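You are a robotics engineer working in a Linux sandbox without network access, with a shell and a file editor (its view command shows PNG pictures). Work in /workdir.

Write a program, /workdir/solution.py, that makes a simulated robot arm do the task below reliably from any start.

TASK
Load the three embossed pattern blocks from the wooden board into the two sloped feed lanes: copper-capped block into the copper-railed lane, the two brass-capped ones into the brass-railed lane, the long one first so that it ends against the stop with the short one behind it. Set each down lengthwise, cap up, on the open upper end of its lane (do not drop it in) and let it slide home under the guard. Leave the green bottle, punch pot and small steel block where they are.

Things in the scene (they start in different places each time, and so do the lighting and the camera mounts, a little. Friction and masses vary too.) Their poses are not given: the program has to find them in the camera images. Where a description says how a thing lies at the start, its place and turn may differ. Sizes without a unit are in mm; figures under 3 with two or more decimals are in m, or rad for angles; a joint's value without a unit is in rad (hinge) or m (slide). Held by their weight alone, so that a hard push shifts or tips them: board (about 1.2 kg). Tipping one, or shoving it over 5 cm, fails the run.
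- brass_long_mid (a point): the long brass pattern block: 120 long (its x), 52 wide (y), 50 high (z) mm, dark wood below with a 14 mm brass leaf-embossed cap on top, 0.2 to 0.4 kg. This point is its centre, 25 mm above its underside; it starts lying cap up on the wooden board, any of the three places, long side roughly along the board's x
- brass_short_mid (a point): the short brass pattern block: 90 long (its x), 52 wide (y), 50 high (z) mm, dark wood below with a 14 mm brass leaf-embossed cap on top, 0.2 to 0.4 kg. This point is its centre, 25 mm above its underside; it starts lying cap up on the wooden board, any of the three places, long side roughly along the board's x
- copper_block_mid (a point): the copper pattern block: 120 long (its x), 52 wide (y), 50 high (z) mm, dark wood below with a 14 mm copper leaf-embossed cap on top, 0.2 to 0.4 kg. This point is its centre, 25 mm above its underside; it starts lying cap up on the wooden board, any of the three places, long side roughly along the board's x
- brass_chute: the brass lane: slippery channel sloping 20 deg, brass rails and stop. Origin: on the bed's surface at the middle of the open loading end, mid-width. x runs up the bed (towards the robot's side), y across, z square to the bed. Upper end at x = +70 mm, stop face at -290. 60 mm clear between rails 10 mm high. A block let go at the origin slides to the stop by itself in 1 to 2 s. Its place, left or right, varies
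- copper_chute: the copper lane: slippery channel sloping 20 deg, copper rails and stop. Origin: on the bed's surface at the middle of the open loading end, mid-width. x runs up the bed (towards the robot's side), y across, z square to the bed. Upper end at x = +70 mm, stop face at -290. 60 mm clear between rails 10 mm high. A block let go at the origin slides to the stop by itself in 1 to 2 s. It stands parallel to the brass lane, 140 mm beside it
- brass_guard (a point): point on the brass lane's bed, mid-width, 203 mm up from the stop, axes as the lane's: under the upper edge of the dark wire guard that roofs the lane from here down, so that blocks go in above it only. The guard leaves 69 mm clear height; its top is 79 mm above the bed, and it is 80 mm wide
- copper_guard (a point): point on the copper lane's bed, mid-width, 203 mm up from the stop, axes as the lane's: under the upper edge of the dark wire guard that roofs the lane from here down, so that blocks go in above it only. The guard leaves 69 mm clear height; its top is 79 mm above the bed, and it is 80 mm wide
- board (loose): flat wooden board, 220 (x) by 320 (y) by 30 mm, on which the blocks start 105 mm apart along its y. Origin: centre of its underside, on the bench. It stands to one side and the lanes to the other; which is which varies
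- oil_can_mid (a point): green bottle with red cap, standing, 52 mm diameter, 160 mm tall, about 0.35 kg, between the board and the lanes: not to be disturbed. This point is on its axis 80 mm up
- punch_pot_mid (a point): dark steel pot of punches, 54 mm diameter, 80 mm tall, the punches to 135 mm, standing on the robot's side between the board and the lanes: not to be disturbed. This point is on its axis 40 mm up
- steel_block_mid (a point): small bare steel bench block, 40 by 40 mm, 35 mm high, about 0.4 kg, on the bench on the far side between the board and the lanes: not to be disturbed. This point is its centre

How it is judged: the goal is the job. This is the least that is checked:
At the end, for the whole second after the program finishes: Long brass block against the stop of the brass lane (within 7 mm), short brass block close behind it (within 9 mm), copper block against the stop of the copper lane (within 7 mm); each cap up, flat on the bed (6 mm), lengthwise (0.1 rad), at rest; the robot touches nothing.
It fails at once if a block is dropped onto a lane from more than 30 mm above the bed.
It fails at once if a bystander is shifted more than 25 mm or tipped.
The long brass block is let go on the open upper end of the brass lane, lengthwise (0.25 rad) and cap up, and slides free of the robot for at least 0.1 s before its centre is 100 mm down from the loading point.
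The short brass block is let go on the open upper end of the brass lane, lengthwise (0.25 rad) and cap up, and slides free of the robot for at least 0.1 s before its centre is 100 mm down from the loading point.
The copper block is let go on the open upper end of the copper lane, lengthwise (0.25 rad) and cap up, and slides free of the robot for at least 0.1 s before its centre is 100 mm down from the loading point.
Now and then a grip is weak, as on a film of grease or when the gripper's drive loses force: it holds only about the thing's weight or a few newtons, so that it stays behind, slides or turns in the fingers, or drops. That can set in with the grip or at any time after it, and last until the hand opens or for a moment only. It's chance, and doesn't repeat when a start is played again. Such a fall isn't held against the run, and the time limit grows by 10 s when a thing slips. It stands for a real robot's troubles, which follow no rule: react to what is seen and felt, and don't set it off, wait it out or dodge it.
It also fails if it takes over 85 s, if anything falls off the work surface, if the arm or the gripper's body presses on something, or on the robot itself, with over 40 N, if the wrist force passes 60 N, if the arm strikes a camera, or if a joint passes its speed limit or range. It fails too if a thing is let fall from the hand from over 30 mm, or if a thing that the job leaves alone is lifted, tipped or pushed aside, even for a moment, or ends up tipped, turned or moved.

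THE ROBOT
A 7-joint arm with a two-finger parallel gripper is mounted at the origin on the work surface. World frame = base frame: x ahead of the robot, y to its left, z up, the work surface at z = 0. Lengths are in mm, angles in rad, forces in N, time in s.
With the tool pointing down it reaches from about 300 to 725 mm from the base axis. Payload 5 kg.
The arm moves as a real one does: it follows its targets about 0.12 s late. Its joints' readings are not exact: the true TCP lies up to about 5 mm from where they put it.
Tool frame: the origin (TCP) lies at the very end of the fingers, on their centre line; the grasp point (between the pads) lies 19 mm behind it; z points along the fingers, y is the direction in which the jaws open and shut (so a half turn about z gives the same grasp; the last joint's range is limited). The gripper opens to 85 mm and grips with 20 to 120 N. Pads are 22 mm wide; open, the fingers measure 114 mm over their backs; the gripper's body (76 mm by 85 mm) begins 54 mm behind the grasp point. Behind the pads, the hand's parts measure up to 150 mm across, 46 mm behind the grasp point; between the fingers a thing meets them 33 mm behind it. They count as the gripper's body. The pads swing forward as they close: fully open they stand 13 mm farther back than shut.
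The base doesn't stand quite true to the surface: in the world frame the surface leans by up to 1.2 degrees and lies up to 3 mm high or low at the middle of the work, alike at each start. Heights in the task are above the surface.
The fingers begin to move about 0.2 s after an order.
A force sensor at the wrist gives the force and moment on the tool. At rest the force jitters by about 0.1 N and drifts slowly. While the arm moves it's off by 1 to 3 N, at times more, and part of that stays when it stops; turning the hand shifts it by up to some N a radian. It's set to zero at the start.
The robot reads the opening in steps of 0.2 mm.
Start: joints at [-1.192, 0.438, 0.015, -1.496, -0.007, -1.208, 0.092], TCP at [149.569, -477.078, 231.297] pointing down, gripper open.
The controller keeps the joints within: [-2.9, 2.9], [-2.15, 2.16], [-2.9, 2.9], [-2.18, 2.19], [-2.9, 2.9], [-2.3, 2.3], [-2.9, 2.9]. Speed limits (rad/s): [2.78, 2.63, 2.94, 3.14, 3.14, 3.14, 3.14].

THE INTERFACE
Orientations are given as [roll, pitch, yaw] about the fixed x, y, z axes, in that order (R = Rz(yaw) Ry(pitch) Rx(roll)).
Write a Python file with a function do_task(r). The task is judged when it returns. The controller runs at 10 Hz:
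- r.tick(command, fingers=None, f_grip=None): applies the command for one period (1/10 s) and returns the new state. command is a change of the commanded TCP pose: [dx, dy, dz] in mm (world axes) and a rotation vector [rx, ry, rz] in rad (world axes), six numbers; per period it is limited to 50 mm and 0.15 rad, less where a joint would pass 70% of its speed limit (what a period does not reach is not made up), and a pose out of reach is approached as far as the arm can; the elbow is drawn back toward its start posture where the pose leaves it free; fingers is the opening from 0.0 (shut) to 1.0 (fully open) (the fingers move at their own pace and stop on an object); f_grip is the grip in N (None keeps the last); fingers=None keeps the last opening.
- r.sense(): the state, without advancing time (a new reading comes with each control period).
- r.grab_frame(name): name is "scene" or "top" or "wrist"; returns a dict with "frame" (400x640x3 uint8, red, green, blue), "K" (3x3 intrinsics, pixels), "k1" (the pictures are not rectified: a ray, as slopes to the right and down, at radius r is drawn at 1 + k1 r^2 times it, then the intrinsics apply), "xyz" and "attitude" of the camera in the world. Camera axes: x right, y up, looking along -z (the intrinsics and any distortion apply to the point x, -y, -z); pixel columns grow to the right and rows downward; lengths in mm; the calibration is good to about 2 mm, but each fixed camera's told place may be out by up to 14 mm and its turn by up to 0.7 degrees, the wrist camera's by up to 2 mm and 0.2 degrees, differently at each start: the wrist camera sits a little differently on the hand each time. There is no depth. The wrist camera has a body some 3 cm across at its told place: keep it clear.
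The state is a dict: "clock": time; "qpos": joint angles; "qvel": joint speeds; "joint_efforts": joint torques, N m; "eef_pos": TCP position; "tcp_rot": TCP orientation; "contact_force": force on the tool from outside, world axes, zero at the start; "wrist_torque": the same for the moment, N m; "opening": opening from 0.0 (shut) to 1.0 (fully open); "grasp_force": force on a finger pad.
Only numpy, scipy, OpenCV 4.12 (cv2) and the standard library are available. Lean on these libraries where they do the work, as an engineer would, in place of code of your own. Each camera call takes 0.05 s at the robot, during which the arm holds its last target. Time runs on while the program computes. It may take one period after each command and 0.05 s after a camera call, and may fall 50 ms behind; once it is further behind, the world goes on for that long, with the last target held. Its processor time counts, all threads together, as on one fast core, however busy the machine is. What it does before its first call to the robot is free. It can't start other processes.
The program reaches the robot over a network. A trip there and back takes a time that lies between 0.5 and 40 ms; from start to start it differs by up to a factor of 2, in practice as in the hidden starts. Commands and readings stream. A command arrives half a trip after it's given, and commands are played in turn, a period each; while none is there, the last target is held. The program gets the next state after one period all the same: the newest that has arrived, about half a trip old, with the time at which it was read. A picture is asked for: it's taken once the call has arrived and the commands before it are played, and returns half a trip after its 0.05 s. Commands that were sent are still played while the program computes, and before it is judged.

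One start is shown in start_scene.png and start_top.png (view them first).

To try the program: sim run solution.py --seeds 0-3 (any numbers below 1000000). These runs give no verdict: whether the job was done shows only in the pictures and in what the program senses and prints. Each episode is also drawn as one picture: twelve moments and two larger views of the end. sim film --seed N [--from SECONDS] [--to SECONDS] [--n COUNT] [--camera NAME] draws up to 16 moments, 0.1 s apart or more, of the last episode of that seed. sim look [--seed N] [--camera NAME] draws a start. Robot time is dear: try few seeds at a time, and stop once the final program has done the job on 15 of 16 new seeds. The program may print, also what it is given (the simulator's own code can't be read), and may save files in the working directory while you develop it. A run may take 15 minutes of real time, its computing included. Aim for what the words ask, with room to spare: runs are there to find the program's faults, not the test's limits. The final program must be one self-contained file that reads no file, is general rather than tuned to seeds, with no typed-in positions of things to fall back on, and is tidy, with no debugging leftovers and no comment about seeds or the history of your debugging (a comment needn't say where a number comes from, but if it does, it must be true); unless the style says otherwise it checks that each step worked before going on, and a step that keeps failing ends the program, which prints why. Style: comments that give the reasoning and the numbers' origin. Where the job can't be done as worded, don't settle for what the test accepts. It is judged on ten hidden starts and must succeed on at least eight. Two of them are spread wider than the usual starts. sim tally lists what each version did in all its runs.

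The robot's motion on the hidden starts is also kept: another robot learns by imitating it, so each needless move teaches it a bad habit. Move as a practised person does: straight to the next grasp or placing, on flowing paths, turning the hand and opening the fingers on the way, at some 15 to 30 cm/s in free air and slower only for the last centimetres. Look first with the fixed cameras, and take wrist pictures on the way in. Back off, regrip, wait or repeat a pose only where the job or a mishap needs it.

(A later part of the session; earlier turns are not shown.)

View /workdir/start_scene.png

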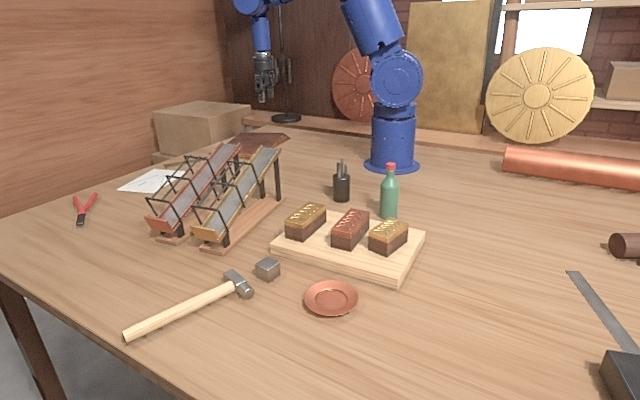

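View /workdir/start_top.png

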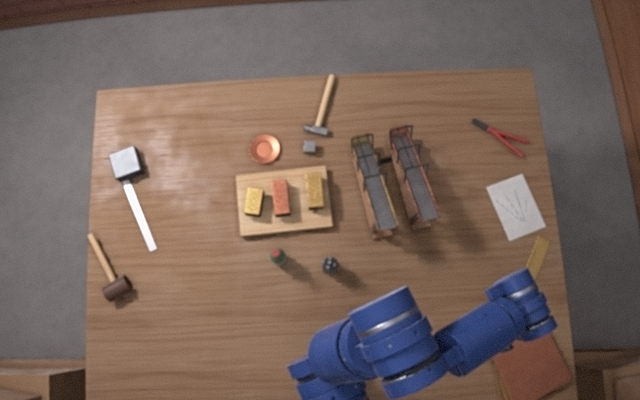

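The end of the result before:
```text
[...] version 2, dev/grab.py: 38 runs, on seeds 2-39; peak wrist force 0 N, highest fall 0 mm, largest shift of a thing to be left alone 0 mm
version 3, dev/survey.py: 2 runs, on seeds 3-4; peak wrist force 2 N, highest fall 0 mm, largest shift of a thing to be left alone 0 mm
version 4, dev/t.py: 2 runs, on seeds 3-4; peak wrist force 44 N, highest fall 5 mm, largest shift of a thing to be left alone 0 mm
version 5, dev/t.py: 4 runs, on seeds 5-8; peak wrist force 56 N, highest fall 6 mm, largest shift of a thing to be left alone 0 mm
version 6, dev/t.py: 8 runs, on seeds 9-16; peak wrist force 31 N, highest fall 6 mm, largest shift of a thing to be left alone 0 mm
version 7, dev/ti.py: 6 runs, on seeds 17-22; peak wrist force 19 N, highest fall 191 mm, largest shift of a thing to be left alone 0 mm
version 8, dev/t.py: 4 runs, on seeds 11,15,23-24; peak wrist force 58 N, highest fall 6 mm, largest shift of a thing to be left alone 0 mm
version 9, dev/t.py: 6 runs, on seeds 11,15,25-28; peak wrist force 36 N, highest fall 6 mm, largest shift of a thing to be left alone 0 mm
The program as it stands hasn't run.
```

```bash
cd /workdir && cat -n solution.py | sed -n '786,826p;1098,1200p'; wc solution.py; for r in 24 27; do python3 - <<E
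import pickle,numpy as np
R=pickle.load(open('data/r$r.pkl','rb'))
for c,f,s in R['ticks']:
    if np.linalg.norm(s['contact_force'])>12: print($r,round(s['clock'],1),np.round(s['contact_force']),np.round(s['eef_pos']),round(s['opening']*85,1),f)
E
done; cat dev/o1.txt | head -80
```

```text
   786	        return min(ready, key=lambda n: self.grasp_for(n).cost, default=None)
   787	
   788	    # Measuring with the wrist camera.
   789	
   790	    def look(self):
   791	        view = self.arm.look()
   792	        view.hide_hand(view.T @ inv(self.mount), self.arm.opening())
   793	        return view
   794	
   795	    def hide_loaded(self, view):
   796	        for name in self.loaded:
   797	            view.hide(apply(self.lane(name), corners(name) + (self.tail(name) + length_of(name) / 2, 0, 0)), 3)
   798	
   799	    def measure_block(self, view, name, reach):
   800	        """Updates the pose of a block that lies within `reach` of its last known place; True if it is seen."""
   801	        score, rough = scan_for_cap(view, name, self.blocks[name], reach, np.arange(-2, 3) * 0.06, 2.0, self.wood)
   802	        block, matched, visible = fit_edges(view, rough, cap_edges(name), (5, 5, 3, 0.002, 0.002, 0.05), (5, 2))
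   803	        if matched.sum() > 0.5 * visible.sum() and matched[:2].sum() > 20 and matched[2:].sum() > 10:
   804	            self.blocks[name] = block
   805	        elif score > 1.0:  # blurred by the motion, but surely the cap
   806	            self.blocks[name] = rough
   807	        else:
   808	            return False
   809	        return True
   810	
   811	    def measure_target(self, view, name):
   812	        """Measures the block to be picked. The first time, that also shows how far off the top camera is."""
   813	        before = self.blocks[name]
   814	        # The top camera's 14 mm and 0.7 degrees come to 35 mm at the bench.
   815	        good = self.measure_block(view, name, 16 if self.survey_corrected else 44)
   816	        if good and not self.survey_corrected:
   817	            self.survey_corrected = True
   818	            error = pose((*(self.blocks[name] - before)[:2, 3], 0))
   819	            self.blocks = {n: T if n == name else error @ T for n, T in self.blocks.items()}
   820	            self.pair, self.board = error @ self.pair, error @ self.board
   821	            self.posts[:, :2] += error[:2, 3]
   822	        return good
   823	
   824	    def measure_lanes(self, view):
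   825	        self.hide_loaded(view)
   826	        if self.lanes_measured:
  1098	        arm.follow()
  1099	        raise Mishap(name, "had to be pushed clear of its neighbour")
  1100	
  1101	    def run(self):
  1102	        arm = self.arm
  1103	        mishaps = Counter()
  1104	        sliding = None  # the block last let go, until it is seen to have slid off
  1105	        while self.blocks:
  1106	            try:
  1107	                # The next move starts at once; the slide is checked while it is under way.
  1108	                waiting = self.blocks.pop(sliding, None)
  1109	                name = self.next_block()
  1110	                grasp = self.grasp_for(name) if name else None
  1111	                if grasp:
  1112	                    arm.route_over(grasp.hand, 35, 70)
  1113	                else:
  1114	                    arm.route_straight(self.lookout(arm.target[:2, 3], CRUISE_Z), rise=25)
  1115	                if sliding:
  1116	                    self.blocks[sliding], last, sliding = waiting, sliding, None
  1117	                    self.confirm_slide(last)
  1118	                if grasp:
  1119	                    self.load(name, grasp)
  1120	                    sliding = name
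  1121	            except Mishap as mishap:
  1122	                print(mishap)
  1123	                mishaps[mishap.name] += 1
  1124	                if mishaps[mishap.name] > TRIES:
  1125	                    raise Failed(f"gave up on the {mishap.name} block after {TRIES} more tries") from None
  1126	                self.recover(mishap.name)
  1127	        self.confirm_home(self.loaded[-1])
  1128	
  1129	    def load(self, name, grasp):
  1130	        # The fingers' tips are thinner than their backs, so a gap a little too narrow is wedged open.
  1131	        if grasp.finger_room < -2:
  1132	            self.arm.brake()
  1133	            self.push_clear(name)
  1134	        if grasp.hand_room < -5:  # the hand's model is about that generous
  1135	            self.arm.brake()
  1136	            raise Failed(f"the hand cannot get at the {name} block without touching something")
  1137	        self.pick(name, grasp)
  1138	        self.lift(name)
  1139	        self.carry(name)
  1140	        self.set_down(name)
  1141	
  1142	
  1143	def do_task(r):
  1144	    try:
  1145	        Job(r).run()
  1146	    except Failed as why:
  1147	        print(f"Stopped: {why}.")
  1148	    else:
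  1149	        print("All three blocks are loaded.")
 1149  7462 54553 solution.py
24 8.2 [ 7.  1. 15.] [473.  75. 158.] 51.3 0.0
24 8.3 [ 8.  0. 13.] [473.  75. 158.] 51.3 0.8470588235294118
24 8.4 [ 8.  0. 14.] [473.  75. 158.] 51.3 0.8470588235294118
24 12.4 [ 1.  2. 21.] [ 536. -379.   45.] 51.5 0.0
24 12.5 [-4.  4. 27.] [ 536. -380.   45.] 51.3 0.0
24 12.6 [-2.  2. 17.] [ 537. -380.   45.] 51.3 0.0
24 17.9 [ 5.  1. 11.] [482. 215. 162.] 51.1 0.0
24 18.0 [ 6.  0. 10.] [482. 215. 162.] 51.1 0.8470588235294118
24 18.1 [ 7.  0. 11.] [482. 215. 162.] 51.1 0.8470588235294118
24 21.9 [-0.  2. 26.] [ 484. -188.   44.] 51.7 0.0
24 22.0 [-3.  1. 34.] [ 484. -188.   44.] 51.3 0.0
24 22.1 [-1. -0. 13.] [ 484. -188.   44.] 51.3 0.0
27 9.7 [ 7.  2. 11.] [513. 213. 161.] 51.1 0.8470588235294118
27 13.3 [-3.  3. 25.] [ 533. -130.   44.] 51.7 0.0
27 13.4 [-6.  3. 35.] [ 533. -130.   44.] 51.3 0.0
27 13.5 [-4.  1. 18.] [ 533. -130.   44.] 51.3 0.0
27 21.6 [-0.  2. 23.] [ 516. -333.   47.] 51.5 0.0
27 21.7 [-1.  4. 28.] [ 516. -333.   47.] 51.3 0.0
27 21.8 [-2.  3. 24.] [ 517. -333.   47.] 51.3 0.0
seed 11: ran (31.17 s, 0.13 s of it while the program computed)
  peaks (forces smoothed over 0.04 s; joint_speed as a share of its limit): {'wrist_N': 30.08, 'joint_speed': 0.27}
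  printed:
      block 2.4 long brass [ 562.1 -199.2   31.1] [  0.    0.  -14.2] 
      block 2.5 copper [ 488.4 -262.5   28.2] [ -0.   -0.  -15.5] 
      block 2.5 short brass [ 488.4 -386.    31. ] [ -0.   -0.  -25.2] 
      block 2.9 long brass [ 562.3 -199.8   24.6] [  0.   0. -14.] 
      picked 4.0 long brass cost 0.2 open 68 shift 0 tilt 10 froom 12 hroom 121
      held 5.0 [ 1.1 -0.4 -0.2] [ 0.  -0.  -0.3]
      held 6.6 [ 0.1 -0.   0. ] [-0.  -0.2  0. ]
      lanes 6.6 BAD
      lanes 6.6 BAD
      lanes 6.6 BAD
      held 7.5 [ 0.2 -0.1 -0.3] [-0.  -0.1  0. ]
      lanes 7.5 [494.5 242.4 143.1] [ 1.3 19.7 -8.9]
      touch 9.0 1.2
      run 10.3 172.0 False
      block 11.9 copper [ 488.4 -264.2   29.5] [  1.3  -0.2 -16.7] 
      block 12.0 short brass [ 488.9 -387.4   31. ] [  1.3   0.  -25.2] 
      block 12.5 copper [ 486.3 -265.3   24.4] [  1.3  -0.2 -16.7] 
      picked 13.6 copper cost 0.2 open 72 shift 0 tilt 10 froom 45 hroom 152
      held 14.6 [-1.2 -0.7 -1.8] [ 0.  -0.1 -0.1]
      held 16.7 [-0.1 -0.1 -1. ] [0.  0.2 0.1]
      lanes 16.7 [494.1 242.4 143.7] [ 1.4 19.8 -8.8]
      touch 18.0 1.6
      run 19.3 188.0 False
      block 20.8 short brass [ 487.2 -392.8   29.6] [  1.3   0.1 -27.5] 
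      block 21.4 short brass [ 483.2 -392.2   22.1] [  1.3   0.  -25.1] 
      picked 22.5 short brass cost 0.6 open 72 shift 0 tilt 10 froom 160 hroom 275
      held 23.5 [ 0.3 -0.4 -0.2] [ 0.   0.  -0.2]
      held 26.6 [-0.1 -0.1 -0.1] [ 0.  -0.1 -0. ]
      lanes 26.6 [494.5 242.7 143.4] [ 1.2 19.7 -9. ]
      touch 28.1 -0.8
      run 29.4 98.0 True
      run 29.6 98.0 True
      run 29.8 98.0 True
    All three blocks are loaded.
    REC 26
seed 15: ran (31.07 s, 0.14 s of it while the program computed)
  peaks (forces smoothed over 0.04 s; joint_speed as a share of its limit): {'wrist_N': 34.22, 'joint_speed': 0.29}
  printed:
      block 2.4 long brass [ 567.8 -196.5   30.1] [ 0.   0.  -6.6] 
      block 2.5 copper [533.6 -97.7  30. ] [0.  0.  6.3] BAD
      block 2.5 short brass [ 571.9 -299.9   30. ] [ 0.   0.  24.3] 
      block 3.0 long brass [ 566.1 -197.7   25. ] [ 0.   0.  -6.5] 
      picked 4.0 long brass cost 0.1 open 72 shift 0 tilt 10 froom 29 hroom 133
      held 5.0 [0.7 1.7 0.3] [-0.  -0.4 -0.3]
      held 6.6 [0.3 0.1 0.5] [ 0.  -0.4 -0.1]
      lanes 6.6 BAD
      lanes 6.6 BAD
      lanes 6.6 BAD
      held 7.5 [ 0.2 -0.1 -0.5] [ 0.  -0.2 -0.1]
      lanes 7.5 [428.8 227.5 143.7] [ 1.5 20.2 -8.6]
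      touch 9.2 -1.6
      run 10.6 190.0 False
      block 11.6 copper [532.5 -98.   29.7] [ 1.4 -0.2  7. ] 
      block 11.7 short brass [ 571.8 -292.3   30.2] [ 1.3 -0.6 24.3] 
      block 12.1 copper [529.8 -97.4  25.2] [ 1.4 -0.2  6.6] 
      picked 13.2 copper cost 0.5 open 72 shift 0 tilt 10 froom 136 hroom 39
      held 14.3 [-0.1  1.1 -0.2] [-0.  -0.2  0.2]
      held 15.8 [ 0.3  0.5 -1.2] [-0.  -0.3 -0.1]
      lanes 15.8 BAD
      held 16.2 [ 0.1  0.  -0. ] [-0.  -0.1 -0. ]
      lanes 16.2 BAD
      held 16.6 [ 0.3 -0.1 -0.3] [-0.  -0.3  0.1]
      lanes 16.6 [429.5 226.6 145.7] [ 1.6 20.  -8.5]
      touch 18.4 -3.1
      run 19.7 192.0 True
      block 20.9 short brass [ 570.9 -302.5   29.9] [ 1.3 -0.6 24.3] 
      block 21.5 short brass [ 567.2 -304.4   23.7] [ 1.3 -0.6 24. ] 
      picked 22.6 short brass cost 1.1 open 72 shift 0 tilt 10 froom 160 hroom 238
    searchheld 23.7
      held 23.7 BAD
      held 26.4 [-0.1  1.7 -0.1] [-0.  -0.3  0.1]
      lanes 26.4 [428.9 227.4 143.7] [ 1.5 20.1 -8.5]
      touch 27.9 -1.6
      run 29.3 98.0 True
      run 29.5 98.0 True
      run 29.7 98.0 True
    All three blocks are loaded.
```

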